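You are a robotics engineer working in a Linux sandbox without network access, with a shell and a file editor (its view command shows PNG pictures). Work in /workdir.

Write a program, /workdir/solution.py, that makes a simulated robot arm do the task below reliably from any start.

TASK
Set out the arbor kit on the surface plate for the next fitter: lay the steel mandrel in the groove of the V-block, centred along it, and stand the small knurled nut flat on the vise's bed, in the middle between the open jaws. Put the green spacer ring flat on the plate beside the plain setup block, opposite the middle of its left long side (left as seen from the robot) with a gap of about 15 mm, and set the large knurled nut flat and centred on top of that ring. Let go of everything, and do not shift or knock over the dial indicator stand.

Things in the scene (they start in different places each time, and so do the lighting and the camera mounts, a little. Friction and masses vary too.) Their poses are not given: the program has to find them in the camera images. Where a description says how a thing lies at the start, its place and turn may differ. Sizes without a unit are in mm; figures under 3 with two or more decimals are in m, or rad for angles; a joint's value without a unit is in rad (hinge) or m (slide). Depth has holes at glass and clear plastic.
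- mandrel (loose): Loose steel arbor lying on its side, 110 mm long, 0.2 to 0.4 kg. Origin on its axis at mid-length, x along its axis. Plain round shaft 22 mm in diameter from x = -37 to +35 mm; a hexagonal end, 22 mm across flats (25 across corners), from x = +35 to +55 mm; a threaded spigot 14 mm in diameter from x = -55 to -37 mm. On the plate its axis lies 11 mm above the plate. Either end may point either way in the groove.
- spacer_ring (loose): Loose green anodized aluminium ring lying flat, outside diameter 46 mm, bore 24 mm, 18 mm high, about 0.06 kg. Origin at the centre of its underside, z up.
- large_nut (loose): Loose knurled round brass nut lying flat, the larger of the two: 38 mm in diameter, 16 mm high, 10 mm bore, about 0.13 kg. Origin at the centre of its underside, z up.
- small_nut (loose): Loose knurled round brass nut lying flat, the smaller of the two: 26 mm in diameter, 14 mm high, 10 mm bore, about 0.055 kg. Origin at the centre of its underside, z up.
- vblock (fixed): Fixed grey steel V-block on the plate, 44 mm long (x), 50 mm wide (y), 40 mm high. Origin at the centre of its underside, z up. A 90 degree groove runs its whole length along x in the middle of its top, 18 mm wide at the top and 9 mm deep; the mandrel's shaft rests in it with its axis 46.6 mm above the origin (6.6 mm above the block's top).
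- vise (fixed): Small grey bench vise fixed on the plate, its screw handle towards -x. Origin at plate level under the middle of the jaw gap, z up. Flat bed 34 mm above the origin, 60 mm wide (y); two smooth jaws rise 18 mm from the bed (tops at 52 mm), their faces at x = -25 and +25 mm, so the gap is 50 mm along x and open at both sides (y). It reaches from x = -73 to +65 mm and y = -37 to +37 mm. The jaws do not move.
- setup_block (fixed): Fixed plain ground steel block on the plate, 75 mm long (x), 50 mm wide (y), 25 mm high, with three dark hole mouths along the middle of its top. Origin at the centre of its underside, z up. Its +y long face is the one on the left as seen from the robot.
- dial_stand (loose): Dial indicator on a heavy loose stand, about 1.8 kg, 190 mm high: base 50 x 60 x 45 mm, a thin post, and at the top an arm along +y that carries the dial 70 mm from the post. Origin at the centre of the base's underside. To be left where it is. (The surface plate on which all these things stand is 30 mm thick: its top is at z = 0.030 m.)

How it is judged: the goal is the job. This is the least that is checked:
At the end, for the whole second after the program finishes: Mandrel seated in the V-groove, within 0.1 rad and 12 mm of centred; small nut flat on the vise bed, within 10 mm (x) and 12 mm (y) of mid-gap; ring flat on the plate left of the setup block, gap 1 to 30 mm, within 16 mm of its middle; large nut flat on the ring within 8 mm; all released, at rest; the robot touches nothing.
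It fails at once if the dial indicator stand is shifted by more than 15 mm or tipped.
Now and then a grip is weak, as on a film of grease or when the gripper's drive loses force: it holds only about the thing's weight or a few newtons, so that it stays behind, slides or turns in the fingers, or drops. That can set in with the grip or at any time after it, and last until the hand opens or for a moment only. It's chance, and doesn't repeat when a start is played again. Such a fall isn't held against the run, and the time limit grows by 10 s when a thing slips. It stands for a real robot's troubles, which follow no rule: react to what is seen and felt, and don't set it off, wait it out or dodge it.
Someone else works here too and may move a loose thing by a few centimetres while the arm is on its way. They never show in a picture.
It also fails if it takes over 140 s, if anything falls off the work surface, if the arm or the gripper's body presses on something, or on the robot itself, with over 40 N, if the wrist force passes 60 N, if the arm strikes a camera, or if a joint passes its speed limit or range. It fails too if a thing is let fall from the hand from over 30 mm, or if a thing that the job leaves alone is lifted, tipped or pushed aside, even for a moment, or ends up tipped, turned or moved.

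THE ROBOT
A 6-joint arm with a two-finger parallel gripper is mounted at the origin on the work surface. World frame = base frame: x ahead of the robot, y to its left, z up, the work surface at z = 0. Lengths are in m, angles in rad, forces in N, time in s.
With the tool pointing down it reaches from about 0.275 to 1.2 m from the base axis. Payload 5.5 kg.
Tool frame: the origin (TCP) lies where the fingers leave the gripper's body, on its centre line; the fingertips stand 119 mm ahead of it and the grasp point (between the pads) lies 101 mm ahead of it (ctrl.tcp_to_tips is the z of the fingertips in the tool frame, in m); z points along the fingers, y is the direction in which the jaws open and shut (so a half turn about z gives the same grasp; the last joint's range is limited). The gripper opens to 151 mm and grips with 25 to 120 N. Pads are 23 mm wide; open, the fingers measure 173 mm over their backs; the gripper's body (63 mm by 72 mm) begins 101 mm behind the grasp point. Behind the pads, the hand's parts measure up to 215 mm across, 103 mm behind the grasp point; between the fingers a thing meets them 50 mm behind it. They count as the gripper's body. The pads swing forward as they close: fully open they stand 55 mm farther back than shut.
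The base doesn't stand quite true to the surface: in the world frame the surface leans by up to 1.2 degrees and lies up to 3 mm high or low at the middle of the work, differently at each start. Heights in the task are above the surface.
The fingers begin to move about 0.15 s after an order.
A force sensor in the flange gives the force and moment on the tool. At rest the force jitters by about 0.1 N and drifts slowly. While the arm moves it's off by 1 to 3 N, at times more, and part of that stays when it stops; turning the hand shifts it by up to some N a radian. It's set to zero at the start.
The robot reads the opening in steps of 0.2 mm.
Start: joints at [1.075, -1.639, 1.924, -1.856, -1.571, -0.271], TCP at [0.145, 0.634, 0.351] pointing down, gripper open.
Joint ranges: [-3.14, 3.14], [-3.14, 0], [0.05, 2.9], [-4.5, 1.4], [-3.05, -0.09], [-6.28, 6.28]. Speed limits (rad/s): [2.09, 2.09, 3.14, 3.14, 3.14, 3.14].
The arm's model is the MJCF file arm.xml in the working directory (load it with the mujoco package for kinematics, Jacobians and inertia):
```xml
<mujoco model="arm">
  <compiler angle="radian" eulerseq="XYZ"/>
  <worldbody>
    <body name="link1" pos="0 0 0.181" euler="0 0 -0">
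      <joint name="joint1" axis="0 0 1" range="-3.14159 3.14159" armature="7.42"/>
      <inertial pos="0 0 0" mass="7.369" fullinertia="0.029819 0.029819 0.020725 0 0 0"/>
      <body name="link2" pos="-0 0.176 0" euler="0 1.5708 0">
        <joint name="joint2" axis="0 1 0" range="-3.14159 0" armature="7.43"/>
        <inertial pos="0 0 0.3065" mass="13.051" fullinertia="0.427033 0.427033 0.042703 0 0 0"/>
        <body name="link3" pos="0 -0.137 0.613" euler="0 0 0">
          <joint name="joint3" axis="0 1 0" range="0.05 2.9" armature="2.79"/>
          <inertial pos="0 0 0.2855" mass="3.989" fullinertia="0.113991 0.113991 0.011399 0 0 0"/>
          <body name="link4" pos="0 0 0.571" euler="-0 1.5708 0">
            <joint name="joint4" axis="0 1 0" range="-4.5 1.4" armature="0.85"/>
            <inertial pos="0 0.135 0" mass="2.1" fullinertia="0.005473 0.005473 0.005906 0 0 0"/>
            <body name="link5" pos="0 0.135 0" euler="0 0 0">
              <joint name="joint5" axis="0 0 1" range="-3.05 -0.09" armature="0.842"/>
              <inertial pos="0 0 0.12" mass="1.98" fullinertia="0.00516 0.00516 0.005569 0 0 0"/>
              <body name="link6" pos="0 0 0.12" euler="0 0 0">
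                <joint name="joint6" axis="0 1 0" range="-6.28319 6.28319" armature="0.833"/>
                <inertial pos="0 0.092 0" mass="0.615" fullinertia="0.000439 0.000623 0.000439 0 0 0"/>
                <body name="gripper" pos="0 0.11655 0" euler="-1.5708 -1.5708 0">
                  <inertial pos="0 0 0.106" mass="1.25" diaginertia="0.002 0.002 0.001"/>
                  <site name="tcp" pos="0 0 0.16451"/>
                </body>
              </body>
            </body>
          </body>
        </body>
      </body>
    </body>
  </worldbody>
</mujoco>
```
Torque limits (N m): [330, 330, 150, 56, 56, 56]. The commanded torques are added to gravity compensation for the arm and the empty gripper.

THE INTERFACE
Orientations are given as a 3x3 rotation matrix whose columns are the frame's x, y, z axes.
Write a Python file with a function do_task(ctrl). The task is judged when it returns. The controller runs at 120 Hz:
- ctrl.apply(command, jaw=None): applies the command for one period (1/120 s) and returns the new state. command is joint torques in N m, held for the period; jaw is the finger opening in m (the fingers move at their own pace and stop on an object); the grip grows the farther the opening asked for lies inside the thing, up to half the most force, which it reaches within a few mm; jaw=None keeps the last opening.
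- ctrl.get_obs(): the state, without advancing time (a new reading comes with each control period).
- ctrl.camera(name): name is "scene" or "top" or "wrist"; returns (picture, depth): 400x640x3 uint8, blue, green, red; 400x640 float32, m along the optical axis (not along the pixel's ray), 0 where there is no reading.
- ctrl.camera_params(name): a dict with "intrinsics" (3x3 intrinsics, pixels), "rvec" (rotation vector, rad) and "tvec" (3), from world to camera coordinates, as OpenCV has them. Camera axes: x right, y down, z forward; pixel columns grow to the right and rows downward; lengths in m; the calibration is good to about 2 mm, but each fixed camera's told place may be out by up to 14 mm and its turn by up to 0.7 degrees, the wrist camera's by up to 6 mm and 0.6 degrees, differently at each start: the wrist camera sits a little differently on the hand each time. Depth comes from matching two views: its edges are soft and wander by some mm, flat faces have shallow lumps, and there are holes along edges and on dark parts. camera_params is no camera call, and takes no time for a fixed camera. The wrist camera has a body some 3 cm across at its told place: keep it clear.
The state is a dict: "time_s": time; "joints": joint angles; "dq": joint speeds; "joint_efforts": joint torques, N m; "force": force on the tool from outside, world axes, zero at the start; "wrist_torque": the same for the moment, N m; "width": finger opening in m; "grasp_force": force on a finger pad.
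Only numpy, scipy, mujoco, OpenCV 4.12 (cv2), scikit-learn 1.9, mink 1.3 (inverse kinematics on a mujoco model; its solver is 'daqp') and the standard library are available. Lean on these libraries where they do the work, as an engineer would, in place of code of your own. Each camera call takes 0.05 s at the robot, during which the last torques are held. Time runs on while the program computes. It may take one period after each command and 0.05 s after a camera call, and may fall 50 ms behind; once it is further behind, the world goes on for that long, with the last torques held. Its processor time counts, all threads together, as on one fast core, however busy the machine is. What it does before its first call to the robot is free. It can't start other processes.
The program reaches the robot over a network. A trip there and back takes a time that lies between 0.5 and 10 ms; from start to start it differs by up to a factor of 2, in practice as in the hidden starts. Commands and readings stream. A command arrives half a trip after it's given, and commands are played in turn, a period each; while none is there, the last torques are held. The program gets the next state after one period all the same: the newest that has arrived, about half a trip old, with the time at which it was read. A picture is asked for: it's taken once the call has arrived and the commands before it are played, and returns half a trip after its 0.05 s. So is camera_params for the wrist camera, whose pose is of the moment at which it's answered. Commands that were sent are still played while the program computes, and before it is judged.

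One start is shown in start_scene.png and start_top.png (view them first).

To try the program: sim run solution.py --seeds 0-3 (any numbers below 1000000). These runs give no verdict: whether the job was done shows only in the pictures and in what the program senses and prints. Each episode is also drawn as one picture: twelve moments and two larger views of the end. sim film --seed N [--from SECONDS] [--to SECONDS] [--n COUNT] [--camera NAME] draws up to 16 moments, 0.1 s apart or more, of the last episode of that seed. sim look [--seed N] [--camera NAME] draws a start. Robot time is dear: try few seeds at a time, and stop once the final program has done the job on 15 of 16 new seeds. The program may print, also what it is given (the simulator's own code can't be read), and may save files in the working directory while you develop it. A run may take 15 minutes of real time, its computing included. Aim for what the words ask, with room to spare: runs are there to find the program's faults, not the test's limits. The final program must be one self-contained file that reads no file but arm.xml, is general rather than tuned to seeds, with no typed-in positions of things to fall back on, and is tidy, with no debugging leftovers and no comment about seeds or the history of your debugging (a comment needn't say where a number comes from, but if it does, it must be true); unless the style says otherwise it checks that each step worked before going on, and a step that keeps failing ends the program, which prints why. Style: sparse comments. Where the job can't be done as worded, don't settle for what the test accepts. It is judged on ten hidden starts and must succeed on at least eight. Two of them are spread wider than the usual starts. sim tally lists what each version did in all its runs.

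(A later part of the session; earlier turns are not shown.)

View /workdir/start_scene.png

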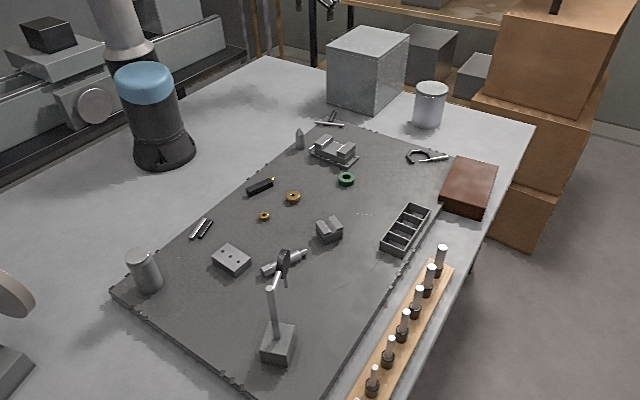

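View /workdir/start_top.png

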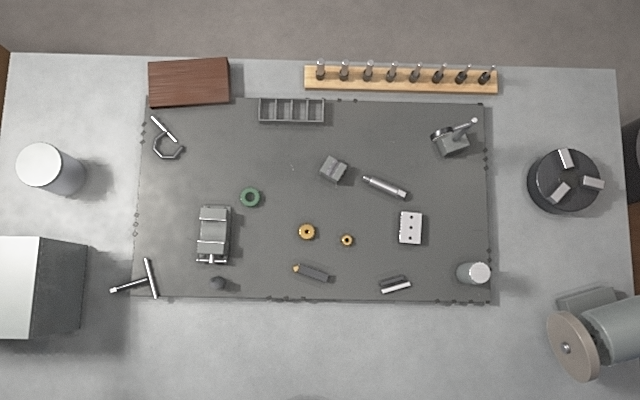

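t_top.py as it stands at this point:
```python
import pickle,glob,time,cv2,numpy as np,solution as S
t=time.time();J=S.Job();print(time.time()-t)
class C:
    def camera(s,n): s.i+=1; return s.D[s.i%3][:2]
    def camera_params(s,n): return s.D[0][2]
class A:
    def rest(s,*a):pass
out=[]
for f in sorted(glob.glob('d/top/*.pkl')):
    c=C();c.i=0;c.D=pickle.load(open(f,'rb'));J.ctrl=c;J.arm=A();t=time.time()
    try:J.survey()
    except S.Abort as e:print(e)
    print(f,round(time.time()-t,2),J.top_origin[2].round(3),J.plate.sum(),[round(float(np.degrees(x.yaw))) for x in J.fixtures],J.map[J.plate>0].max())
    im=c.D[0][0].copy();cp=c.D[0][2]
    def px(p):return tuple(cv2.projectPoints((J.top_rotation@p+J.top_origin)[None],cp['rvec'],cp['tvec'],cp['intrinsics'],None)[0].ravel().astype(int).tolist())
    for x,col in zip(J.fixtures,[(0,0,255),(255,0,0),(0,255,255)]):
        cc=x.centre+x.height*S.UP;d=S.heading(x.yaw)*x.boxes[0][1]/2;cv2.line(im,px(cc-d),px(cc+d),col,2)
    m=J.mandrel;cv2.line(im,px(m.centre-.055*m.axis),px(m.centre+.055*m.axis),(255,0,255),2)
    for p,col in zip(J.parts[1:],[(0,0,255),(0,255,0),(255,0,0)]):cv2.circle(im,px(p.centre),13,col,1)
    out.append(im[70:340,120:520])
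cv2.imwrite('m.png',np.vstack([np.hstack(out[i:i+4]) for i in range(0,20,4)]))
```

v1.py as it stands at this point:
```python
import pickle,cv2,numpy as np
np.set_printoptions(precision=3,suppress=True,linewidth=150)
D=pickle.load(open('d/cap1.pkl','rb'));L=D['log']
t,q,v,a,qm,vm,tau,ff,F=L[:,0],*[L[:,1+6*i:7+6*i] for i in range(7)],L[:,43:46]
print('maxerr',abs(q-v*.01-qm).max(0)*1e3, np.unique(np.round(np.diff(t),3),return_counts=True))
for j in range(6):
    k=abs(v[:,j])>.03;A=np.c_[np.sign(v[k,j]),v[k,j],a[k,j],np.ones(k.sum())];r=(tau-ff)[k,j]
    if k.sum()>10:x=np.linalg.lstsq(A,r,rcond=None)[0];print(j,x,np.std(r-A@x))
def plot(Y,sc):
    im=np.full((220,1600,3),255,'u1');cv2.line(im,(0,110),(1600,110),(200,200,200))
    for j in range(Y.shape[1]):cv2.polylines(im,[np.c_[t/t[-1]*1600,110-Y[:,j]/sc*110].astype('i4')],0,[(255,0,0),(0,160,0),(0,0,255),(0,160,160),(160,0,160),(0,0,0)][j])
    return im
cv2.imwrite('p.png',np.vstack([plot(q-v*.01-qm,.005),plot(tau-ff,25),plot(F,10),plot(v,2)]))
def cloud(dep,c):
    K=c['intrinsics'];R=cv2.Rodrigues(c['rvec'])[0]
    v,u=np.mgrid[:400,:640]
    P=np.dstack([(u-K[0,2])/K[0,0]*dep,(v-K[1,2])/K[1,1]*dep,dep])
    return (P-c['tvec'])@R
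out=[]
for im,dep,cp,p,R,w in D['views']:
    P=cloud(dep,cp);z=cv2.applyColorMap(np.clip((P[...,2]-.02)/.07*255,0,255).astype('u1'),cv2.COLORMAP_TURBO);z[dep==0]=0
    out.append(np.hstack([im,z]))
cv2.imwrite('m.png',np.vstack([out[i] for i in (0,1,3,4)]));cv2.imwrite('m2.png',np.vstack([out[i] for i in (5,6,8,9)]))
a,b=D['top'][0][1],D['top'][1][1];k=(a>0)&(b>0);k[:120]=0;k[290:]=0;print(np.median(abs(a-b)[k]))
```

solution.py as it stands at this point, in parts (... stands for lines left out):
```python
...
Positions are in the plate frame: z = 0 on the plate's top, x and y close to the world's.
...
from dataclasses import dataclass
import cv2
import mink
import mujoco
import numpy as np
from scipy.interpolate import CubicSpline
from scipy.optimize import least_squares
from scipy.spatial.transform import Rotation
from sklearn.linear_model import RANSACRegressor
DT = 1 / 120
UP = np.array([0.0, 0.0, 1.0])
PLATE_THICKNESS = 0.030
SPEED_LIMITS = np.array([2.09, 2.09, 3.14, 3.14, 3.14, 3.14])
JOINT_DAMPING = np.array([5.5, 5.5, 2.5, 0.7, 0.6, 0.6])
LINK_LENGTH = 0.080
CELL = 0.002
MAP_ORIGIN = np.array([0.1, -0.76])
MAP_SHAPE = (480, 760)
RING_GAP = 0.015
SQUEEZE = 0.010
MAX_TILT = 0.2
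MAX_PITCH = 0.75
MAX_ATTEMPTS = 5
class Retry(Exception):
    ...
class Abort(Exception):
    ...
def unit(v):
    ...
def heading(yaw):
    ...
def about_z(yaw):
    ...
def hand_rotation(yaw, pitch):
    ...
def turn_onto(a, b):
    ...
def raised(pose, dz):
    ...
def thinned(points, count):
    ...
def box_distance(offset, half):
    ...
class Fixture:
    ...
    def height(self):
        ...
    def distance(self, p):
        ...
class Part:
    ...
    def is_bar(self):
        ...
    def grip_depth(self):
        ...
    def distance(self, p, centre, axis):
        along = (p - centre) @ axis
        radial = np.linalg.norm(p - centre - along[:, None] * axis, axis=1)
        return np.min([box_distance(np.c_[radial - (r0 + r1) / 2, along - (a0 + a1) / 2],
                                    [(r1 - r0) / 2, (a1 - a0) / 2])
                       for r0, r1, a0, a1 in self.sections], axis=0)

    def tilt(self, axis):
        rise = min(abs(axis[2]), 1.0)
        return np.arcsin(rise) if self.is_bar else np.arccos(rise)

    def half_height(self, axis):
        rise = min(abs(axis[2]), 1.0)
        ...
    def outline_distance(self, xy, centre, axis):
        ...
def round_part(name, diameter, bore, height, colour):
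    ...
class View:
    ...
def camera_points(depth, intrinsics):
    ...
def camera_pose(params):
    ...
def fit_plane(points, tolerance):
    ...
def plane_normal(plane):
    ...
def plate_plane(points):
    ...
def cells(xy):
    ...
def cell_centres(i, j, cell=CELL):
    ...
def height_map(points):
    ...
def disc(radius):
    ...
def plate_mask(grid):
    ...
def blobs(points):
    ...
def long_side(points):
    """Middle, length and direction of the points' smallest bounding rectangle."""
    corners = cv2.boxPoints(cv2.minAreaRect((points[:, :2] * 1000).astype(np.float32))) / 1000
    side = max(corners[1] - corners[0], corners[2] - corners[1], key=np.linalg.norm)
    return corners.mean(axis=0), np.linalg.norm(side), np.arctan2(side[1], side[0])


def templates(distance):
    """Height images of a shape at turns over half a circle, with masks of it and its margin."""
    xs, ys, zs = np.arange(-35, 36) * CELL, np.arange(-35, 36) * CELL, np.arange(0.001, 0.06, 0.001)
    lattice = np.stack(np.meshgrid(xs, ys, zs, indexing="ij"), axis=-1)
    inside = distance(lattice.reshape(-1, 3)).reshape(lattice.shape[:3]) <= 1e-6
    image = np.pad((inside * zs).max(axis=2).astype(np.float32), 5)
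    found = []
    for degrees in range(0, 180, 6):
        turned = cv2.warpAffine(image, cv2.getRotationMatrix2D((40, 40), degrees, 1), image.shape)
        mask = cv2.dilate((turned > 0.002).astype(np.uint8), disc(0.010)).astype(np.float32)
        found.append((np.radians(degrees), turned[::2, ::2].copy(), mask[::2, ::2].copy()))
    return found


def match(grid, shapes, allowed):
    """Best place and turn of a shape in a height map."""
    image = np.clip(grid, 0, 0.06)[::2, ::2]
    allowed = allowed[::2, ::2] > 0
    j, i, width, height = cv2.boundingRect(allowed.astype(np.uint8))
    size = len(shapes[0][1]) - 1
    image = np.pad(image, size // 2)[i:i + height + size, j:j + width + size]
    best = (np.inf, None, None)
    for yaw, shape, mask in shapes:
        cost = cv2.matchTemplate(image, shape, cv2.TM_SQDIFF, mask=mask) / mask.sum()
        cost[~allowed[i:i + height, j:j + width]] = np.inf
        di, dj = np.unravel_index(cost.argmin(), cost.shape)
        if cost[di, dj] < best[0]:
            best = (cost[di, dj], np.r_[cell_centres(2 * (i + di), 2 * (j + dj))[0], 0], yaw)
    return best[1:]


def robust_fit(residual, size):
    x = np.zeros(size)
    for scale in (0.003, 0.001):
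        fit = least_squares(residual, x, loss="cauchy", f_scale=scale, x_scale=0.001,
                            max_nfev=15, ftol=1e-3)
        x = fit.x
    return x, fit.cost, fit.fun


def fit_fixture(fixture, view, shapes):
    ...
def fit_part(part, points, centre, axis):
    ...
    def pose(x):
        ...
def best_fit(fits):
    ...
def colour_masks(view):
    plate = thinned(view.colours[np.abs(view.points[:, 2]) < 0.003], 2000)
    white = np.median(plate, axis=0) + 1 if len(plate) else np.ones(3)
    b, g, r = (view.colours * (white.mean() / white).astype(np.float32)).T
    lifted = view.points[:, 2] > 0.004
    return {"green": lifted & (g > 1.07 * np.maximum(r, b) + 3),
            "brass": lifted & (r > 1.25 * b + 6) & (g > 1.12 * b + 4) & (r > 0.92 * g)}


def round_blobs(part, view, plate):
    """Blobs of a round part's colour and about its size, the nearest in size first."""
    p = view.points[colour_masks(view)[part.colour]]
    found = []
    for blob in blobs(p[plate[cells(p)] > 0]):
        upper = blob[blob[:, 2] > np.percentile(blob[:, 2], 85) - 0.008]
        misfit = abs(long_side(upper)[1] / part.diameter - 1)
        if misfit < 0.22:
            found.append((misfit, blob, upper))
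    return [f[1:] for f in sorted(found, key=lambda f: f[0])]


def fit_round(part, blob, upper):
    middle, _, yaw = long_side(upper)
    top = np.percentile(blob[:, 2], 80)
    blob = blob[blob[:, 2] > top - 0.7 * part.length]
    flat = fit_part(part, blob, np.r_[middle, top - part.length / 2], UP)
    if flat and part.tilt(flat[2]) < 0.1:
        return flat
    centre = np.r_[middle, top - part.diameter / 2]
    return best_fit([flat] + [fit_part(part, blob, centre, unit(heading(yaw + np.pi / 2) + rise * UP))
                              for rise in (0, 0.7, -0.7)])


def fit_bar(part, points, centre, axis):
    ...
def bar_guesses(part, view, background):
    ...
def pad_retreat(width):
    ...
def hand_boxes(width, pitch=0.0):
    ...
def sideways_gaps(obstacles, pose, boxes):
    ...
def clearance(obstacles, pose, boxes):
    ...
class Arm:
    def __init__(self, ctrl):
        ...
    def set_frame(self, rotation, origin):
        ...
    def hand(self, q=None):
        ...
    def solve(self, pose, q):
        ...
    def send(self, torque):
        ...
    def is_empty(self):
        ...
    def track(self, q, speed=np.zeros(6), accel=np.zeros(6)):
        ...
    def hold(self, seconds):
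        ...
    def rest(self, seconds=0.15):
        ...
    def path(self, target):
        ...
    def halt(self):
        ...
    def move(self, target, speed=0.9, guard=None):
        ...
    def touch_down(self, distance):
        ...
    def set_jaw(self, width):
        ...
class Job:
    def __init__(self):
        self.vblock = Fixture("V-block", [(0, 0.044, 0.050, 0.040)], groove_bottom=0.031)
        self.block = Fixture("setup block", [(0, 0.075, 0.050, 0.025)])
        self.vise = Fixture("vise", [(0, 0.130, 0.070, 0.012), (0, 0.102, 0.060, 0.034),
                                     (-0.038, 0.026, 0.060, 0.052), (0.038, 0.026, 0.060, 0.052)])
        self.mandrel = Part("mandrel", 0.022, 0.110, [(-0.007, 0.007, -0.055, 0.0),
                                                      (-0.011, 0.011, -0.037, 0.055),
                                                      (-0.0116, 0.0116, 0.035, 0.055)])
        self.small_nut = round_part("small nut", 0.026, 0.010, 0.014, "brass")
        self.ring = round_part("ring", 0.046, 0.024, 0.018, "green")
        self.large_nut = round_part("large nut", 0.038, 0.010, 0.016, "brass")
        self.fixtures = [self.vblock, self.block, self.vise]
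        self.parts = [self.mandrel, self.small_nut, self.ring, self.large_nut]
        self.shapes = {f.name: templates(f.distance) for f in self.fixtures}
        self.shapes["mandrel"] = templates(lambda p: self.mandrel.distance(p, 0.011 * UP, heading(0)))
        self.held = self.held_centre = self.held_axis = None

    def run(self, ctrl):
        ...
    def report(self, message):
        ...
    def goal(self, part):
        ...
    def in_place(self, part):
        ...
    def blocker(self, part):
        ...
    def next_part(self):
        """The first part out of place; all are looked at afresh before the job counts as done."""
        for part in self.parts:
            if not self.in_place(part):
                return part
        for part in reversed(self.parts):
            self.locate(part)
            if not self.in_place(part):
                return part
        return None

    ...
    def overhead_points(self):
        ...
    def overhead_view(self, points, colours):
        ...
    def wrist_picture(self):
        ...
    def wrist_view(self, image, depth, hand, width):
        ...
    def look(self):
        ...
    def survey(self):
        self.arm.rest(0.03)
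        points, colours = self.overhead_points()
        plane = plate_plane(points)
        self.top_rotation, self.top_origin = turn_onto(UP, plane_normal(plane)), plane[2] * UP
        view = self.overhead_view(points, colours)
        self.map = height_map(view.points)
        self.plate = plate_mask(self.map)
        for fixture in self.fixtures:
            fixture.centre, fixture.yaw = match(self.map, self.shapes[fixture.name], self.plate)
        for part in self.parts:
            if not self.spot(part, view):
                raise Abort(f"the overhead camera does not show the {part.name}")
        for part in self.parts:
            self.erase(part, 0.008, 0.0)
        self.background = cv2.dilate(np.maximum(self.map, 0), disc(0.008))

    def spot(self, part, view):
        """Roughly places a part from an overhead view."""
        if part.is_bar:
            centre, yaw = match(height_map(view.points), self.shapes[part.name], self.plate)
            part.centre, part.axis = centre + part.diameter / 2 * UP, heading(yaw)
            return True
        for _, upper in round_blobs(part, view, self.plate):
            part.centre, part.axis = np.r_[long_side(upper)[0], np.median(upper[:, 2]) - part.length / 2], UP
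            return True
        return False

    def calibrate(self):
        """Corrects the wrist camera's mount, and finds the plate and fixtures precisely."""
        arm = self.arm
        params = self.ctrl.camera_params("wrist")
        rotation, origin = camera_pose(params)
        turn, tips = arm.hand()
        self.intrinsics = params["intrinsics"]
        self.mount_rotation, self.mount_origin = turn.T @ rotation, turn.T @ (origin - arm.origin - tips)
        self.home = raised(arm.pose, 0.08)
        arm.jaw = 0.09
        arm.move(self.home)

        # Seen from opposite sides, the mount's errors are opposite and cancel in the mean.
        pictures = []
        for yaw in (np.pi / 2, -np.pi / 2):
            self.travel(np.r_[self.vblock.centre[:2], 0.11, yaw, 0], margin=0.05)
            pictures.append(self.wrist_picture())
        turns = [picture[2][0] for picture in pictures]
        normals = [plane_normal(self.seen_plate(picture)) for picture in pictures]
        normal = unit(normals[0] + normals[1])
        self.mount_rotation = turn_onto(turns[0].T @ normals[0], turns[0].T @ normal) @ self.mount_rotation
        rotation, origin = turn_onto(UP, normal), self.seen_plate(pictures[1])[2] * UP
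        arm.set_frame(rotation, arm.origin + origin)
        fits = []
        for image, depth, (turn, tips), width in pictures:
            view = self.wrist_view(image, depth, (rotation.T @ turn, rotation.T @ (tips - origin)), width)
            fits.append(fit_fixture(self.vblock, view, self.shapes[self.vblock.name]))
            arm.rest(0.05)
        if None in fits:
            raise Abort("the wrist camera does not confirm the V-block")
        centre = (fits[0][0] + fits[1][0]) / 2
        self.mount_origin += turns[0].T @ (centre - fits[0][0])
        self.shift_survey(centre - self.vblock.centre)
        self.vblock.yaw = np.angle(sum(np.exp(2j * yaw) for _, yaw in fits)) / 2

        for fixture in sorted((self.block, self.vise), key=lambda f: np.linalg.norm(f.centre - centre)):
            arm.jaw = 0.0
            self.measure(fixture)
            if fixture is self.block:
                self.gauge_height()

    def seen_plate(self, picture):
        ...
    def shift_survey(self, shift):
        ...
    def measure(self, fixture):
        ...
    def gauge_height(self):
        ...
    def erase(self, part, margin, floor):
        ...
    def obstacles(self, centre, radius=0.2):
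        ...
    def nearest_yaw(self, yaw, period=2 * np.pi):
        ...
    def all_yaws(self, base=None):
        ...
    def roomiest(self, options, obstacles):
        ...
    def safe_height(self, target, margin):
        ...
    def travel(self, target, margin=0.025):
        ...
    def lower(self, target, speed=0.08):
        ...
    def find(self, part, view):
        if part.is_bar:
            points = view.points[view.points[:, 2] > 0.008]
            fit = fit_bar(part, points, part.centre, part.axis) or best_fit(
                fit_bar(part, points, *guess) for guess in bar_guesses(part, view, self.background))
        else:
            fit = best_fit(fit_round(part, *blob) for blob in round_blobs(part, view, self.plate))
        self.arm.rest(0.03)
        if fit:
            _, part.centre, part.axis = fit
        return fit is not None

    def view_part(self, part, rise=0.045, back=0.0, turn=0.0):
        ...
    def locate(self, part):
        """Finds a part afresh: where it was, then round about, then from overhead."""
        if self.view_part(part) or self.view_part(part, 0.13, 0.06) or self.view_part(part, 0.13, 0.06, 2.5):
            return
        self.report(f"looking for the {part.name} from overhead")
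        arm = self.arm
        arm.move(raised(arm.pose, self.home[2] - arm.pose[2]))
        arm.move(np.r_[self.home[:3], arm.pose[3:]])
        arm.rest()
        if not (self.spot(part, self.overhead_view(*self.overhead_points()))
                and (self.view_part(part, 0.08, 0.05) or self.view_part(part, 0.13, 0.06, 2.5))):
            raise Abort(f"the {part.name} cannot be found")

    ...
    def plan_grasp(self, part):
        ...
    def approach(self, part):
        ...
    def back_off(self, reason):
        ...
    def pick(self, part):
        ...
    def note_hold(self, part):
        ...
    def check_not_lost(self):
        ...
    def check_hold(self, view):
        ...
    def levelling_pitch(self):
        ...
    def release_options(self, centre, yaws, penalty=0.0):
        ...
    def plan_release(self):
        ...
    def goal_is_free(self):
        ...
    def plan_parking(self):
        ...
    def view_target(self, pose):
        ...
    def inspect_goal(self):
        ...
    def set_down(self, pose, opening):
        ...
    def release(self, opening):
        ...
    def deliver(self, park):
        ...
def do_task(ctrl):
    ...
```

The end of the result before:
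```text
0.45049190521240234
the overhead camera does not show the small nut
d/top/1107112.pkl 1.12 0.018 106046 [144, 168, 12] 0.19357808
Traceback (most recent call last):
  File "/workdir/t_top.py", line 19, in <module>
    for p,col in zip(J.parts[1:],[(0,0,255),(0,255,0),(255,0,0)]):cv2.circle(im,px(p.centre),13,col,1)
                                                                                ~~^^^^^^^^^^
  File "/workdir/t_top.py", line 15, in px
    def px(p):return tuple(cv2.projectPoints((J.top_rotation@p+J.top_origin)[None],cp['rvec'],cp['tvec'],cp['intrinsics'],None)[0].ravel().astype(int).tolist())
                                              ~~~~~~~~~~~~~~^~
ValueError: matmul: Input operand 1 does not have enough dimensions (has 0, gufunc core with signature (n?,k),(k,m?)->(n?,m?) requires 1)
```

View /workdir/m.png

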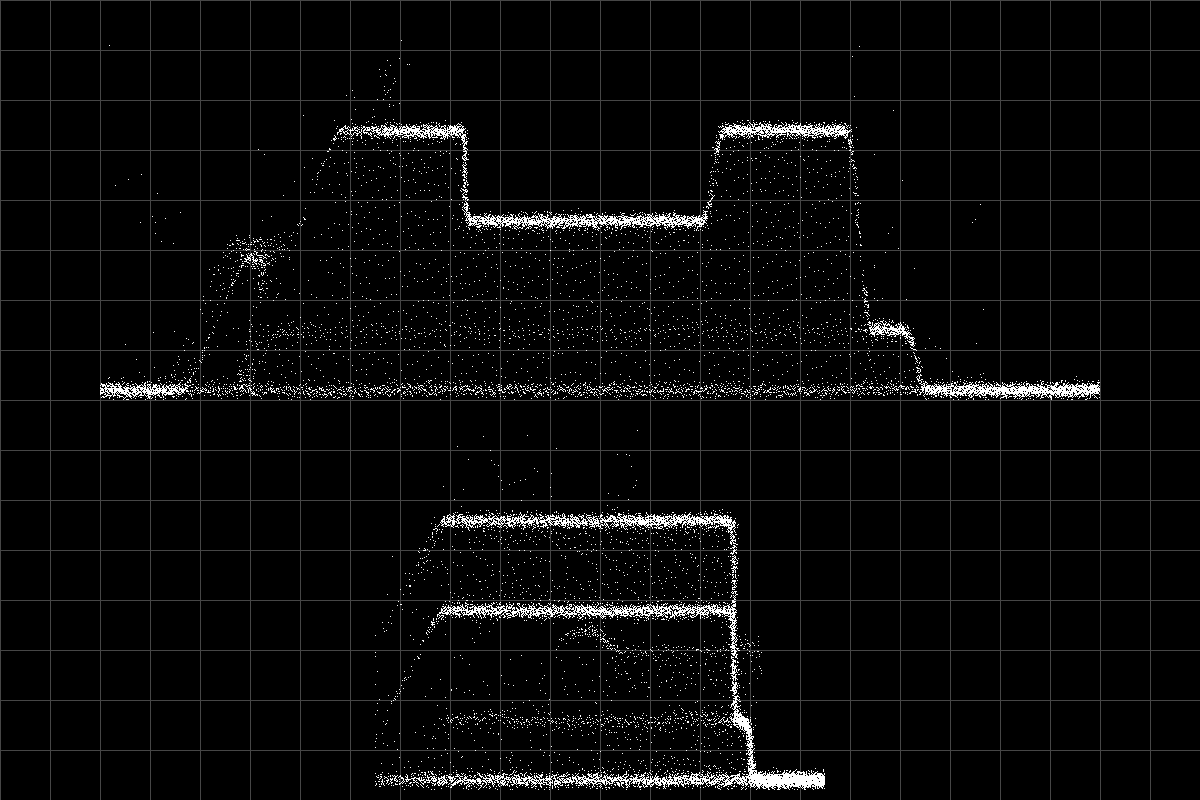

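```bash
cd /workdir; cat > t_b.py <<'E'
exec(open('t_top.py').read().split('out=[]')[0])
for f in sorted(glob.glob('d/top/*.pkl')):
    c=C();c.i=0;c.D=pickle.load(open(f,'rb'));J.ctrl=c;J.arm=A()
    try:J.survey()
    except S.Abort as e:pass
    v=J.overhead_view(*J.overhead_points());o=[]
    for col,m in S.colour_masks(v).items():
        p=v.points[m]
        for b in S.blobs(p[J.plate[S.cells(p)]>0]):
            u=b[b[:,2]>np.percentile(b[:,2],85)-.008];o.append(f'{col[0]} n{len(b)} {S.long_side(u)[1]*1e3:.0f} z{np.median(u[:,2])*1e3:.0f}')
    print(o)
E
OMP_NUM_THREADS=1 python t_b.py
```

```text
0.32845211029052734
['g n278 46 z16', 'b n25 13 z19', 'b n220 37 z15', 'b n98 108 z16']
['g n268 44 z16', 'b n32 15 z19', 'b n205 37 z14', 'b n84 28 z10']
['g n292 46 z16', 'b n34 12 z19', 'b n98 24 z10', 'b n204 36 z16', 'b n30 48 z20']
['g n239 45 z16', 'b n25 10 z17', 'b n208 37 z14', 'b n85 26 z9']
['g n269 44 z16', 'b n26 10 z18', 'b n221 39 z14', 'b n101 26 z11']
['g n242 42 z14', 'b n88 27 z9', 'b n201 38 z14']
['g n272 47 z16', 'b n88 25 z11', 'b n217 38 z14']
['g n261 46 z16', 'b n39 14 z19', 'b n236 38 z15', 'b n86 29 z10', 'b n132 131 z18']
['g n263 44 z16', 'b n211 38 z14', 'b n92 28 z10']
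['g n264 46 z16', 'b n84 25 z10', 'b n205 38 z15']
['g n272 45 z16', 'b n186 34 z14', 'b n97 28 z9']
['g n271 44 z16', 'b n174 35 z14', 'b n87 26 z10']
['g n234 43 z16', 'b n30 12 z17', 'b n205 37 z14', 'b n92 28 z10']
['g n246 45 z15', 'b n205 36 z14', 'b n85 26 z9']
['g n245 43 z15', 'b n211 36 z14', 'b n88 25 z11']
['g n251 44 z16', 'b n94 25 z10', 'b n213 39 z14', 'b n26 54 z14']
['g n288 48 z15', 'b n29 13 z18', 'b n222 37 z14', 'b n92 28 z9', 'b n146 120 z20']
['g n252 47 z15', 'b n31 13 z18', 'b n91 24 z10', 'b n201 35 z14']
['g n263 46 z17', 'b n96 26 z8', 'b n212 38 z14']
['g n234 43 z15', 'b n87 25 z11', 'b n203 37 z15']
```

```bash
cd /workdir; cat > t_c.py <<'E'
exec(open('t_top.py').read().split('out=[]')[0])
c=C();c.i=0;c.D=pickle.load(open('d/top/1107112.pkl','rb'));J.ctrl=c;J.arm=A()
try:J.survey()
except S.Abort as e:pass
v=J.overhead_view(*J.overhead_points());g=cv2.applyColorMap(np.clip((J.map+.005)/.065*255,0,255).astype('u1'),cv2.COLORMAP_TURBO);g[J.plate==0]//=2
g[S.cells(v.points[S.colour_masks(v)['brass']])]=255
cv2.imwrite('m.png',np.vstack([cv2.resize(c.D[0][0],(1280,800)),cv2.resize(g[::-1,::-1],(1280,800))]))
E
python t_c.py
```

View /workdir/m.png

```text
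0.3183887004852295
```

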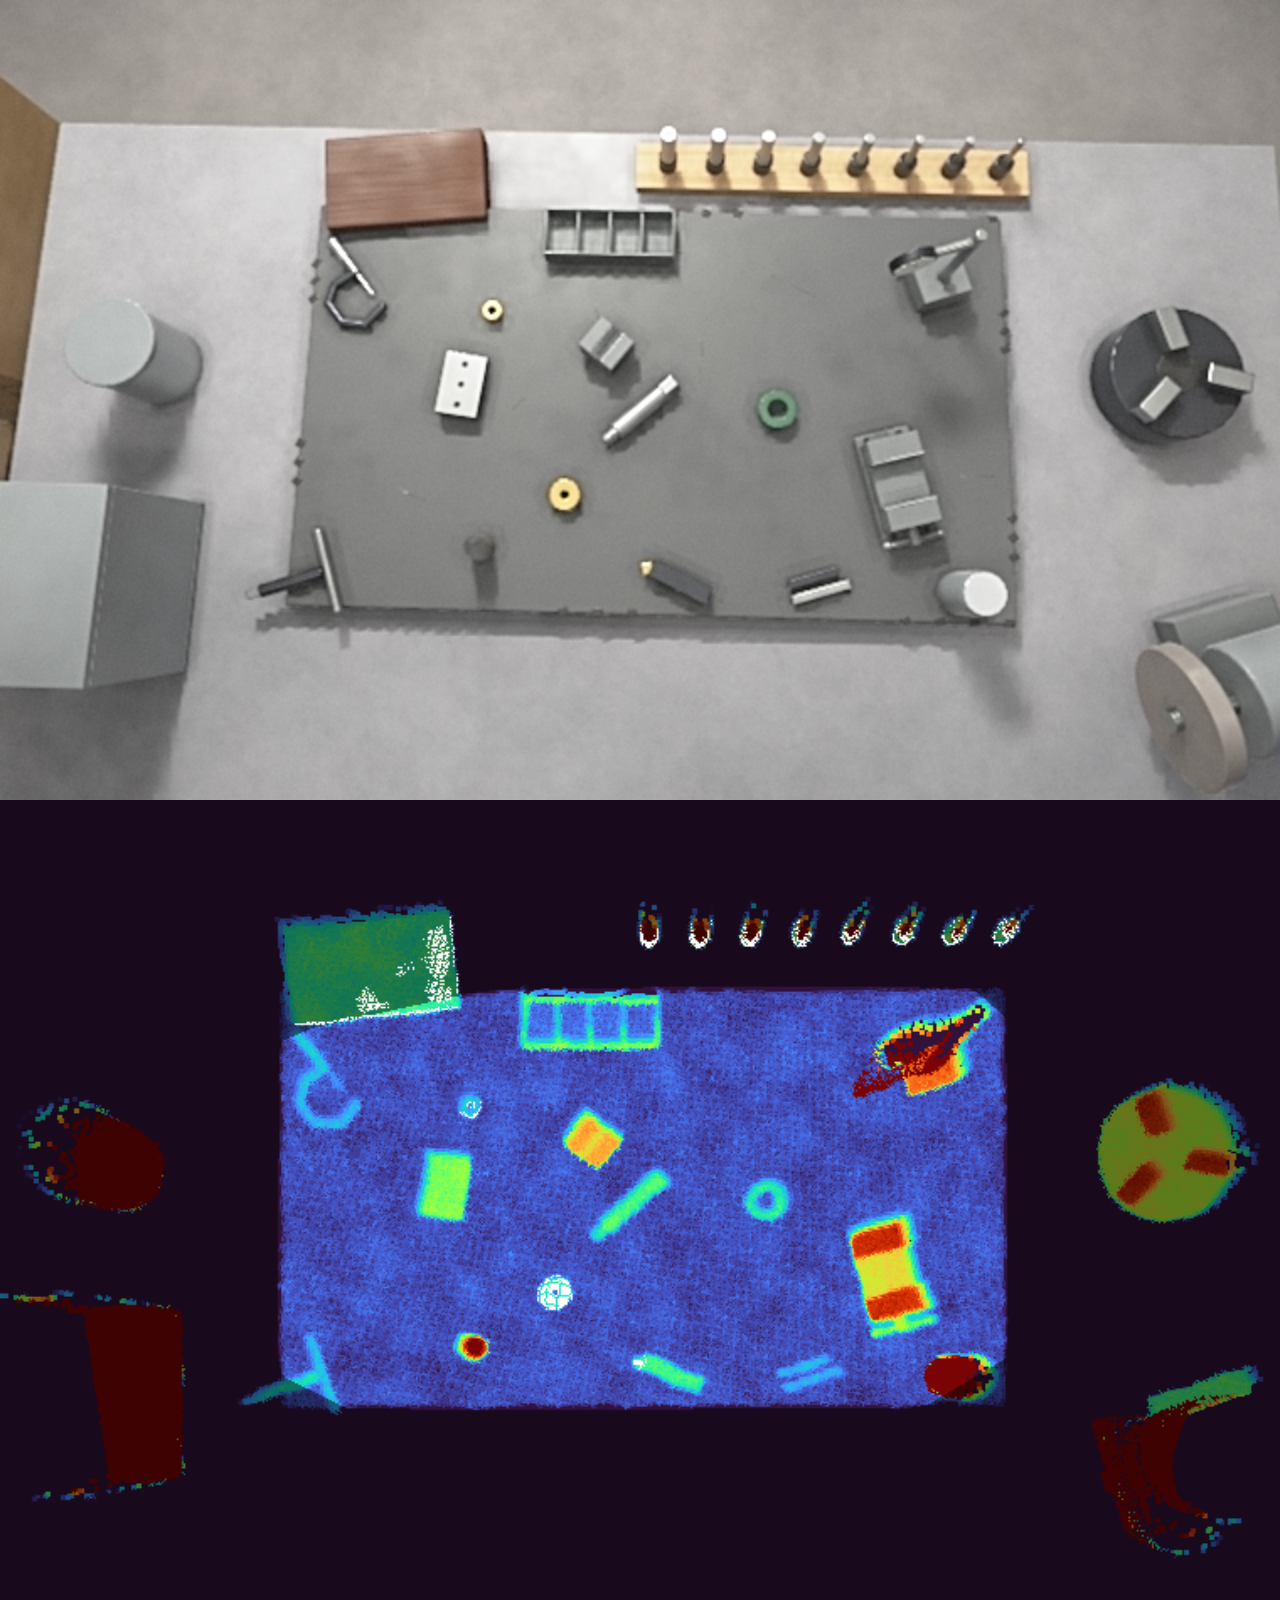

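```bash
cd /workdir; python - <<'E'
import pickle
D=pickle.load(open('d/top/1107112.pkl','rb'));print(D[0][0][152,240:252].tolist(),D[0][0][90,230].tolist())
s=open('solution.py').read()
s=s.replace('''"brass": lifted & (r > 1.25 * b + 6) & (g > 1.12 * b + 4) & (r > 0.92 * g)}''','''"brass": lifted & (g > 1.05 * b + 9) & (g - b > 0.45 * (r - b)) & (r > 0.93 * g)}''')
s=s.replace('''    blob = blob[blob[:, 2] > top - 0.7 * part.length]
''','''    # Glare bleaches patches of the face, so all points within the outline are used.
    points = points[np.linalg.norm(points[:, :2] - middle, axis=1) < part.diameter / 2 + 0.002]
    blob = points[np.abs(points[:, 2] - top) < 0.6 * part.length]
''').replace("def fit_round(part, blob, upper):","def fit_round(part, points, upper):").replace("top = np.percentile(blob[:, 2], 80)\n","top = np.percentile(upper[:, 2], 80)\n")
s=s.replace("found.append((misfit, blob, upper))","found.append((misfit, upper))").replace("return [f[1:] for f in sorted(found, key=lambda f: f[0])]","return [upper for _, upper in sorted(found, key=lambda f: f[0])]")
s=s.replace('''        if part.is_bar:
            points = view.points[view.points[:, 2] > 0.008]
''','''        points = view.points[view.points[:, 2] > 0.004]
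        if part.is_bar:
''').replace("fit_round(part, *blob) for","fit_round(part, points, blob) for")
a=s.index('        if part.is_bar:\n            centre, yaw = match');b=s.index('    def calibrate')
s=s[:a]+'''        found = [] if part.is_bar else round_blobs(part, view, self.plate)
        if found:
            part.centre = np.r_[long_side(found[0])[0], np.median(found[0][:, 2]) - part.length / 2]
            part.axis = UP
        else:
            centre, yaw = match(height_map(view.points), self.shapes[part.name], self.plate)
            part.centre, part.axis = part.lying_at(centre, yaw)

'''+s[b:]
s=s.replace('''            if not self.spot(part, view):
                raise Abort(f"the overhead camera does not show the {part.name}")
''','''            self.spot(part, view)
''')
s=s.replace('''        if not (self.spot(part, self.overhead_view(*self.overhead_points()))
                and (self.view_part(part, 0.08, 0.05) or self.view_part(part, 0.13, 0.06, 2.5))):
''','''        self.spot(part, self.overhead_view(*self.overhead_points()))
        if not (self.view_part(part, 0.08, 0.05) or self.view_part(part, 0.13, 0.06, 2.5)):
''')
s=s.replace('''    def tilt(self''','''    def lying_at(self, place, yaw):
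        return place + min(self.length, self.diameter) / 2 * UP, heading(yaw) if self.is_bar else UP

    def tilt(self''')
s=s.replace('''        self.shapes["mandrel"] = templates(lambda p: self.mandrel.distance(p, 0.011 * UP, heading(0)))
''','''        for part in self.parts:
            shapes = templates(lambda p: part.distance(p, *part.lying_at(np.zeros(3), 0)))
            self.shapes[part.name] = shapes if part.is_bar else shapes[:1]
''')
open('solution.py','w').write(s)
E
cat >> t_top.py <<'E'
for f in sorted(glob.glob('d/top/*.pkl')):
    c=C();c.i=0;c.D=pickle.load(open(f,'rb'));J.ctrl=c;J.survey();v=J.overhead_view(*J.overhead_points());g=S.height_map(v.points)
    print([round(np.linalg.norm(S.match(g,J.shapes[p.name],J.plate)[0][:2]-p.centre[:2])*1e3) for p in J.parts[1:]],[len(S.round_blobs(p,v,J.plate)) for p in J.parts[1:]],end=' ')
E
OMP_NUM_THREADS=1 python t_top.py
```

View /workdir/m.png

```text
[[130, 147, 151], [126, 152, 158], [211, 245, 252], [229, 255, 255], [229, 255, 255], [226, 255, 255], [224, 255, 255], [229, 255, 255], [230, 255, 255], [226, 255, 255], [127, 155, 162], [113, 133, 138]] [104, 122, 158]
0.46434664726257324
d/top/1107112.pkl 0.75 0.018 106046 [144, 168, 12] 0.19357808
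d/top/1121335.pkl 0.68 0.018 105370 [138, 0, 162] 0.19141422
d/top/1124543.pkl 0.46 0.025 105181 [150, 168, 156] 0.19007508
d/top/1125008.pkl 0.71 0.017 106946 [120, 0, 6] 0.19177178
d/top/1135336.pkl 0.71 0.005 107585 [114, 6, 6] 0.1916765
d/top/1137006.pkl 0.68 0.028 105381 [120, 0, 162] 0.19147147
d/top/1139463.pkl 0.71 0.028 107571 [162, 0, 6] 0.19188796
d/top/1140274.pkl 0.72 0.035 105633 [156, 6, 12] 0.19117476
d/top/1141329.pkl 0.75 0.038 105569 [36, 162, 18] 0.19083853
d/top/1141670.pkl 0.46 0.038 106059 [60, 0, 174] 0.19152889
d/top/1142879.pkl 0.73 0.024 107347 [114, 0, 162] 0.19095162
d/top/1143143.pkl 0.48 0.038 107171 [126, 168, 156] 0.19328806
d/top/1144777.pkl 0.83 0.026 106435 [48, 168, 12] 0.19118443
d/top/1145243.pkl 0.74 0.043 107357 [162, 12, 174] 0.19045797
d/top/1145467.pkl 0.75 0.031 107503 [120, 12, 174] 0.19104862
d/top/1145991.pkl 0.89 0.025 105493 [12, 0, 162] 0.19004634
d/top/1146145.pkl 0.66 0.041 107207 [42, 168, 174] 0.1921124
d/top/1155297.pkl 0.68 0.039 106882 [6, 168, 24] 0.19194205
d/top/1155748.pkl 0.71 0.041 106559 [150, 12, 156] 0.19198076
d/top/1171653.pkl 0.68 0.036 106826 [132, 174, 18] 0.19327417
[2, 1, 2] [1, 1, 1] [2, 1, 3] [1, 1, 1] [2, 2, 2] [1, 1, 1] [2, 3, 3] [1, 1, 1] [2, 1, 1] [1, 1, 1] [2, 2, 2] [1, 1, 1] [2, 2, 2] [1, 1, 1] [1, 2, 3] [1, 1, 1] [1, 2, 2] [1, 1, 1] [2, 0, 1] [1, 1, 1] [1, 2, 3] [1, 1, 1] [3, 3, 2] [1, 1, 1] [1, 4, 2] [1, 1, 1] [1, 1, 1] [1, 1, 1] [3, 1, 2] [1, 1, 1] [2, 2, 2] [1, 1, 1] [2, 1, 1] [1, 1, 1] [1, 2, 3] [1, 1, 1] [0, 0, 2] [1, 1, 1] [0, 3, 1] [1, 1, 1]
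```

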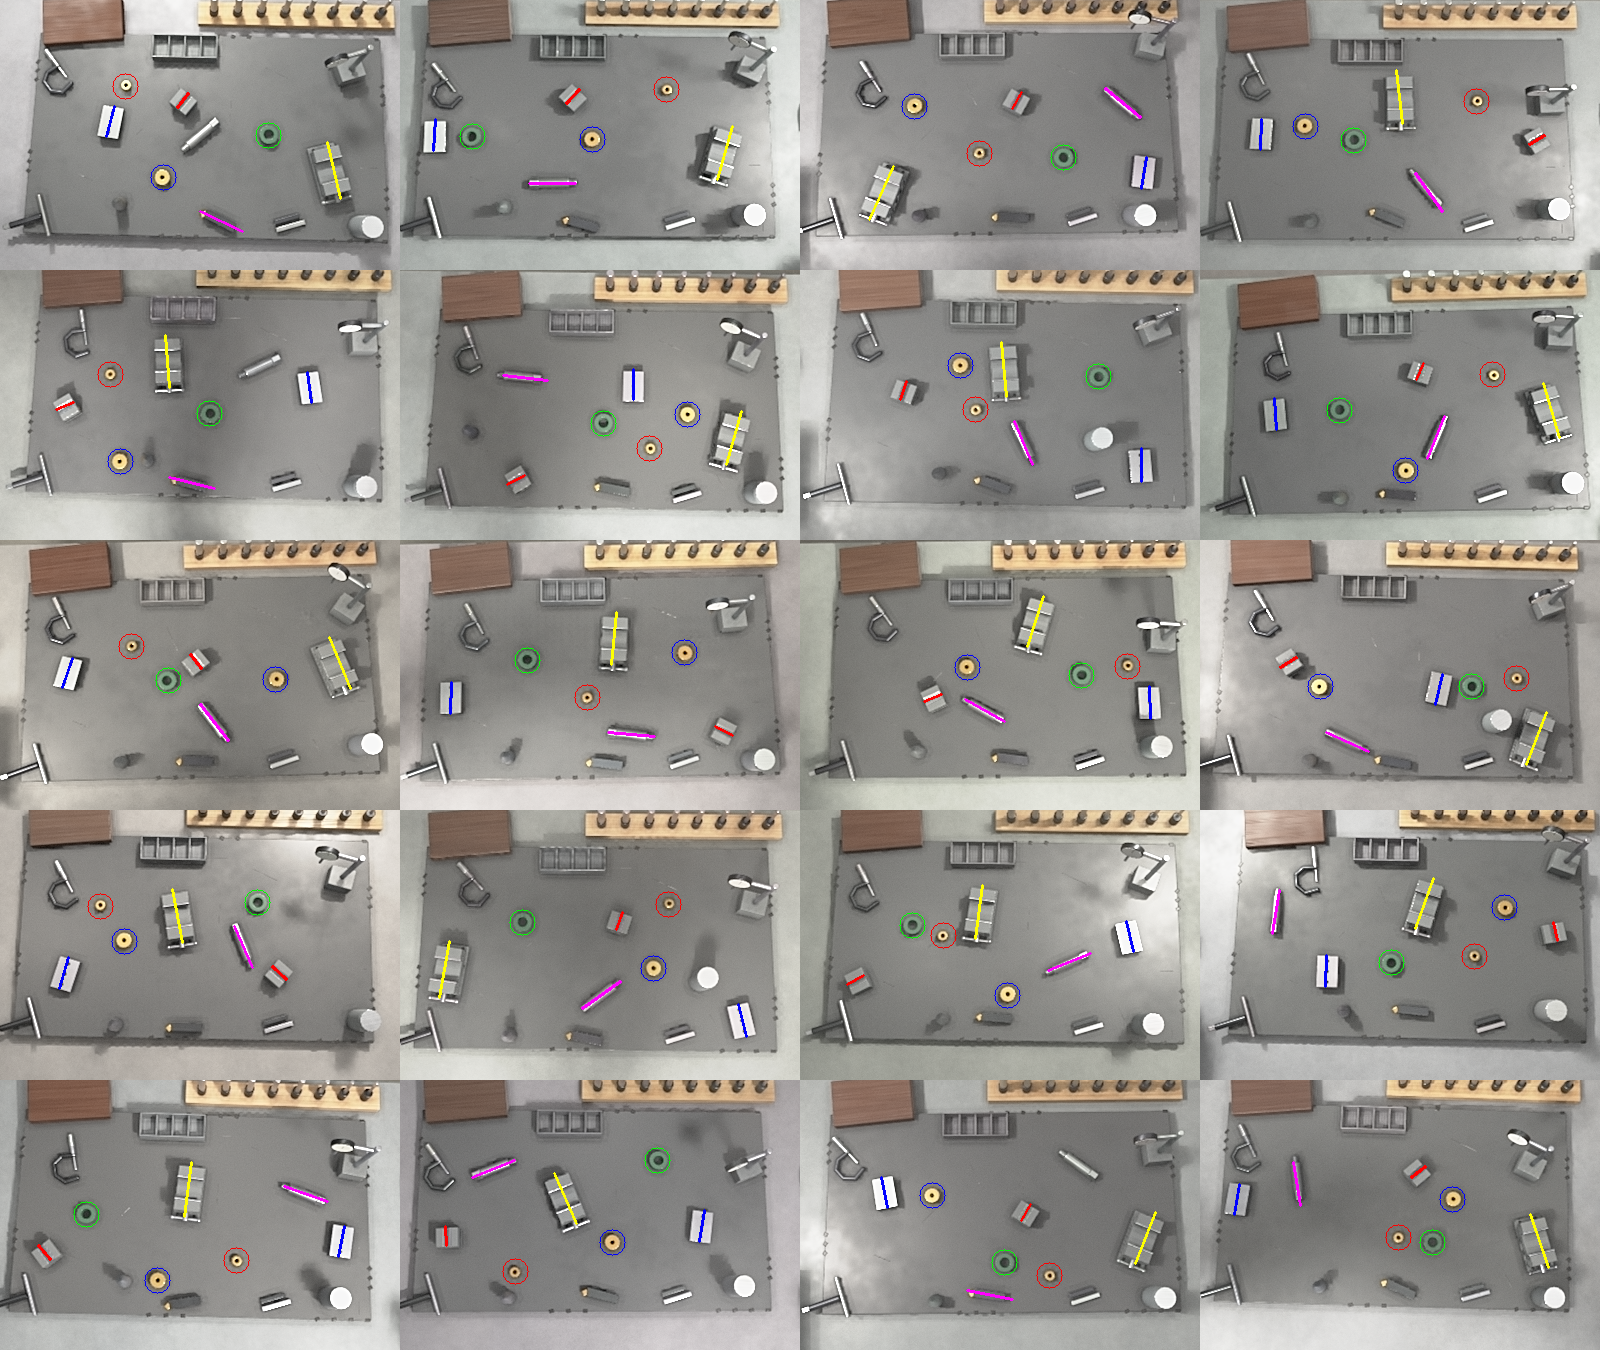

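```bash
cd /workdir; python - <<'E'
s=open('solution.py').read()
s=s.replace('''def templates(distance):
    """Height images of a shape at turns over half a circle, with masks of it and its margin."""''','''def templates(distance, turns):
    """Height images of a shape at the given turns, with masks of it and its margin."""''')
s=s.replace("for degrees in range(0, 180, 6):","for degrees in turns:")
s=s.replace('''        found.append((np.radians(degrees), turned[::2, ::2].copy(), mask[::2, ::2].copy()))''','''        turned = cv2.GaussianBlur(turned, (0, 0), 1.5)
        found.append((np.radians(degrees), turned[::2, ::2].copy(), mask[::2, ::2].copy()))''')
s=s.replace("image = np.clip(grid, 0, 0.06)[::2, ::2]","image = cv2.GaussianBlur(np.clip(grid, 0, 0.06), (0, 0), 1.0)[::2, ::2]")
s=s.replace("templates(f.distance) for","templates(f.distance, range(0, 180, 6)) for")
s=s.replace('''            shapes = templates(lambda p: part.distance(p, *part.lying_at(np.zeros(3), 0)))
            self.shapes[part.name] = shapes if part.is_bar else shapes[:1]
''','''            self.shapes[part.name] = templates(lambda p: part.distance(p, *part.lying_at(np.zeros(3), 0)),
                                               range(0, 360, 5) if part.is_bar else [0])
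''')
open('solution.py','w').write(s)
E
cat > t_m.py <<'E'
exec(open('t_top.py').read().split('out=[]')[0])
src=open('solution.py').read();a=src.index('def match(');exec(src[a:src.index('def robust_fit')].replace('def match','def m2').replace('best[1:]','best'),S.__dict__)
for f in sorted(glob.glob('d/top/*.pkl')):
    c=C();c.i=0;c.D=pickle.load(open(f,'rb'));J.ctrl=c;J.arm=A();J.survey();v=J.overhead_view(*J.overhead_points());g=S.height_map(v.points);o=''
    for n in ('mandrel','V-block','setup block','vise'):
        a=S.m2(g,J.shapes[n],J.plate);al=J.plate.copy();i,j=S.cells(a[1][None]);cv2.circle(al,(int(j[0]),int(i[0])),25,0,-1);b=S.m2(g,J.shapes[n],al)
        o+=f' | {a[0]**.5*1e3:.1f} {b[0]**.5*1e3:.1f} {a[1][:2].round(2)}'
    print(o)
E
OMP_NUM_THREADS=1 python t_m.py
cat > t_w.py <<'E'
import pickle,time,cv2,numpy as np,solution as S
np.set_printoptions(precision=4,suppress=True,linewidth=150)
J=S.Job();D=pickle.load(open('d/cap1.pkl','rb'))
class C:
    i=0
    def camera(s,n): s.i+=1; return D['top'][s.i%3][:2]
    def camera_params(s,n): return D['top'][0][2]
class A:
    def rest(s,*a):pass
J.ctrl=C();J.arm=A();J.survey();print([(x.name,x.centre) for x in J.parts+J.fixtures])
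for n,(im,dep,cp,p,R,w) in enumerate(D['views']):
    rot,o=S.camera_pose(cp);tips=p+R[:,2]*.1187;J.intrinsics=cp['intrinsics'];J.mount_rotation=R.T@rot;J.mount_origin=R.T@(o-tips)
    pl=J.seen_plate((im,dep,(R,tips),w));F=S.turn_onto(S.UP,S.plane_normal(pl))
    t=time.time();v=J.wrist_view(im,dep,(F.T@R,F.T@(tips-pl[2]*S.UP)),w);print(n,'view',round(time.time()-t,3))
    for f in J.fixtures:
        t=time.time();r=S.fit_fixture(f,v,J.shapes[f.name])
        if r:print('   ',f.name,r[0],round(np.degrees(r[1])%180,1),round(time.time()-t,3))
    for f in J.parts:
        t=time.time()
        if J.find(f,v):print('   ',f.name,f.centre,f.axis,round(time.time()-t,3))
E
OMP_NUM_THREADS=1 python t_w.py
```

```text
0.6112654209136963
 | 2.6 3.7 [0.57 0.01] | 6.1 10.8 [0.65 0.06] | 4.0 9.6 [0.6  0.23] | 9.1 18.4 [ 0.49 -0.3 ]
 | 2.0 3.6 [0.45 0.11] | 7.1 11.0 [0.66 0.07] | 4.1 9.1 [0.57 0.39] | 8.1 15.9 [ 0.52 -0.29]
 | 2.9 3.6 [ 0.64 -0.31] | 6.9 11.0 [ 0.64 -0.05] | 4.7 9.6 [ 0.46 -0.35] | 8.1 17.1 [0.43 0.26]
 | 2.1 4.0 [ 0.46 -0.06] | 7.9 10.6 [ 0.58 -0.33] | 4.7 10.0 [0.59 0.33] | 8.6 18.3 [0.68 0.  ]
 | 2.9 3.8 [ 0.65 -0.13] | 7.7 10.7 [0.54 0.34] | 4.2 9.7 [ 0.6  -0.25] | 8.5 16.4 [0.66 0.1 ]
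 | 2.7 4.2 [0.64 0.22] | 5.2 10.6 [0.39 0.21] | 4.4 9.8 [ 0.62 -0.07] | 8.6 16.1 [ 0.49 -0.3 ]
 | 1.8 4.0 [ 0.46 -0.03] | 6.7 10.8 [0.58 0.25] | 4.3 9.2 [ 0.41 -0.31] | 6.9 19.7 [0.63 0.02]
 | 2.6 3.7 [ 0.49 -0.08] | 6.7 10.8 [ 0.65 -0.05] | 4.2 10.2 [0.56 0.31] | 8.9 16.3 [ 0.55 -0.35]
 | 2.3 4.2 [ 0.47 -0.03] | 5.9 11.1 [0.62 0.01] | 5.2 9.7 [0.6  0.32] | 8.8 14.7 [ 0.6  -0.33]
 | 2.4 4.2 [ 0.42 -0.06] | 6.5 10.9 [ 0.42 -0.28] | 4.5 9.4 [0.51 0.37] | 7.7 16.9 [ 0.64 -0.02]
 | 2.2 4.2 [0.48 0.06] | 6.7 10.8 [0.5  0.17] | 3.9 9.8 [ 0.49 -0.35] | 8.2 16.9 [ 0.68 -0.07]
 | 2.1 3.7 [0.42 0.11] | 8.6 10.5 [0.6  0.26] | 4.2 8.7 [ 0.55 -0.1 ] | 8.6 19.3 [ 0.43 -0.33]
 | 3.1 4.2 [ 0.55 -0.1 ] | 5.4 10.8 [ 0.48 -0.19] | 4.7 9.0 [0.47 0.32] | 7.8 15.9 [0.61 0.06]
 | 2.2 3.5 [ 0.46 -0.02] | 4.5 10.8 [ 0.63 -0.06] | 3.3 9.9 [ 0.4  -0.35] | 8.2 15.8 [0.51 0.34]
 | 2.0 4.0 [ 0.52 -0.14] | 7.3 11.3 [0.46 0.36] | 5.0 9.7 [ 0.58 -0.3 ] | 7.8 15.7 [0.64 0.07]
 | 2.9 3.8 [0.63 0.32] | 6.5 10.5 [ 0.59 -0.36] | 4.0 8.4 [0.48 0.19] | 7.4 15.0 [ 0.65 -0.05]
 | 3.3 4.1 [ 0.63 -0.28] | 8.0 11.0 [0.47 0.33] | 3.7 9.4 [ 0.51 -0.36] | 8.4 16.4 [0.62 0.01]
 | 3.0 3.9 [0.67 0.23] | 7.4 10.8 [0.5  0.33] | 3.7 8.7 [ 0.53 -0.27] | 8.1 18.6 [0.59 0.06]
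 | 2.8 3.5 [ 0.7  -0.18] | 4.7 11.0 [ 0.58 -0.05] | 3.6 10.1 [0.64 0.29] | 8.6 17.4 [ 0.52 -0.33]
 | 2.9 4.2 [0.64 0.25] | 7.2 11.0 [ 0.66 -0.05] | 3.7 9.6 [0.58 0.38] | 9.0 15.1 [ 0.49 -0.34]
[('mandrel', array([ 0.645, -0.147,  0.011])), ('small nut', array([0.4954, 0.1664, 0.004 ])), ('ring', array([0.6136, 0.3132, 0.0056])), ('large nut', array([0.4901, 0.0291, 0.0056])), ('V-block', array([0.665, 0.097, 0.   ])), ('setup block', array([0.473, 0.249, 0.   ])), ('vise', array([ 0.593, -0.283,  0.   ]))]
0 view 0.031
    V-block [0.6516 0.0987 0.    ] 114.4 0.069
    setup block [0.4599 0.2494 0.    ] 162.8 0.077
    mandrel [ 0.0673 -0.0164  0.0184] [-0.052  -0.9547 -0.293 ] 0.246
    small nut [0.4817 0.1668 0.0062] [-0.0078 -0.017   0.9998] 0.016
    ring [0.599  0.316  0.0088] [-0.0039  0.0068  1.    ] 0.018
    large nut [0.4793 0.0302 0.0079] [-0.018  -0.0024  0.9998] 0.017
1 view 0.026
    setup block [0.4606 0.2479 0.    ] 163.6 0.055
    mandrel [0.3525 0.422  0.0047] [ 0.3096 -0.9508 -0.0083] 0.14
    small nut [0.4817 0.1652 0.0065] [0.0192 0.0094 0.9998] 0.018
    ring [0.5991 0.3145 0.009 ] [0.0035 0.0018 1.    ] 0.017
    large nut [0.4798 0.0285 0.0079] [0.0031 0.0072 1.    ] 0.017
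2 view 0.021
    V-block [0.6553 0.0941 0.    ] 113.0 0.052
    setup block [0.4636 0.2451 0.    ] 163.2 0.063
    mandrel [0.7706 0.0823 0.0251] [0.0162 0.9992 0.0358] 0.182
    small nut [0.4853 0.1623 0.0066] [-0.0131  0.0055  0.9999] 0.016
    ring [0.6033 0.3115 0.009 ] [-0.0017 -0.0034  1.    ] 0.016
3 view 0.019
    V-block [0.6619 0.0613 0.    ] 83.7 0.042
    setup block [0.4673 0.2487 0.    ] 162.7 0.069
    small nut [0.4885 0.1657 0.0066] [-0.0247  0.0035  0.9997] 0.019
    large nut [0.4861 0.0286 0.0079] [-0.0028 -0.0047  1.    ] 0.017
4 view 0.021
    V-block [0.6518 0.0966 0.    ] 113.6 0.052
    setup block [0.4729 0.2601 0.    ] 122.7 0.04
    mandrel [ 0.6346 -0.1459  0.0108] [-0.9916  0.1296 -0.0024] 0.281
    ring [0.6053 0.3039 0.0089] [-0.0122  0.0256  0.9996] 0.019
5 view 0.025
    V-block [0.6525 0.0966 0.    ] 113.6 0.052
    ring [0.5994 0.3141 0.009 ] [0.0027 0.0062 1.    ] 0.016
    large nut [0.4827 0.1658 0.0051] [0.0467 0.0116 0.9988] 0.023
6 view 0.02
    V-block [0.6506 0.093  0.    ] 24.8 0.056
    setup block [0.4687 0.232  0.    ] 73.0 0.069
    small nut [0.4814 0.1651 0.0066] [ 0.0163 -0.0135  0.9998] 0.018
    ring [0.5993 0.3141 0.0089] [0.0004 0.0028 1.    ] 0.02
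    large nut [0.4796 0.0281 0.0078] [-0.0062  0.0097  0.9999] 0.016
7 view 0.021
    V-block [0.6341 0.0803 0.    ] 52.2 0.05
    setup block [0.4603 0.2475 0.    ] 163.1 0.06
    small nut [0.481  0.1654 0.0067] [-0.0042  0.0236  0.9997] 0.018
    large nut [0.4789 0.0283 0.008 ] [-0.0023  0.      1.    ] 0.015
8 view 0.019
    V-block [0.6516 0.0954 0.    ] 113.6 0.062
    vise [ 0.5866 -0.2789  0.    ] 10.1 0.178
    mandrel [ 0.6345 -0.1465  0.0108] [-0.991   0.1338 -0.0004] 0.041
    large nut [0.479  0.0278 0.008 ] [0.0112 0.001  0.9999] 0.033
9 view 0.02
    vise [ 0.5883 -0.2811  0.    ] 10.7 0.109
    mandrel [ 0.638  -0.1495  0.0107] [-0.9914  0.1312  0.0017] 0.086
10 view 0.023
    V-block [0.6514 0.0961 0.    ] 113.5 0.056
    setup block [0.4589 0.2464 0.    ] 165.5 0.049
    vise [ 0.5862 -0.2777  0.    ] 10.7 0.113
    mandrel [ 0.6351 -0.1461  0.0108] [-0.9913  0.1318 -0.0009] 0.088
    small nut [0.4813 0.1654 0.0066] [-0.0008  0.0081  1.    ] 0.018
    large nut [0.4787 0.0276 0.0087] [-0.0212 -0.0572 -0.9981] 0.143
11 view 0.023
    V-block [0.6517 0.0955 0.    ] 113.7 0.055
    mandrel [ 0.6344 -0.1467  0.0108] [-0.9915  0.1299 -0.0019] 0.043
    large nut [0.4794 0.0273 0.0081] [-0.0003 -0.012  -0.9999] 0.125
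```

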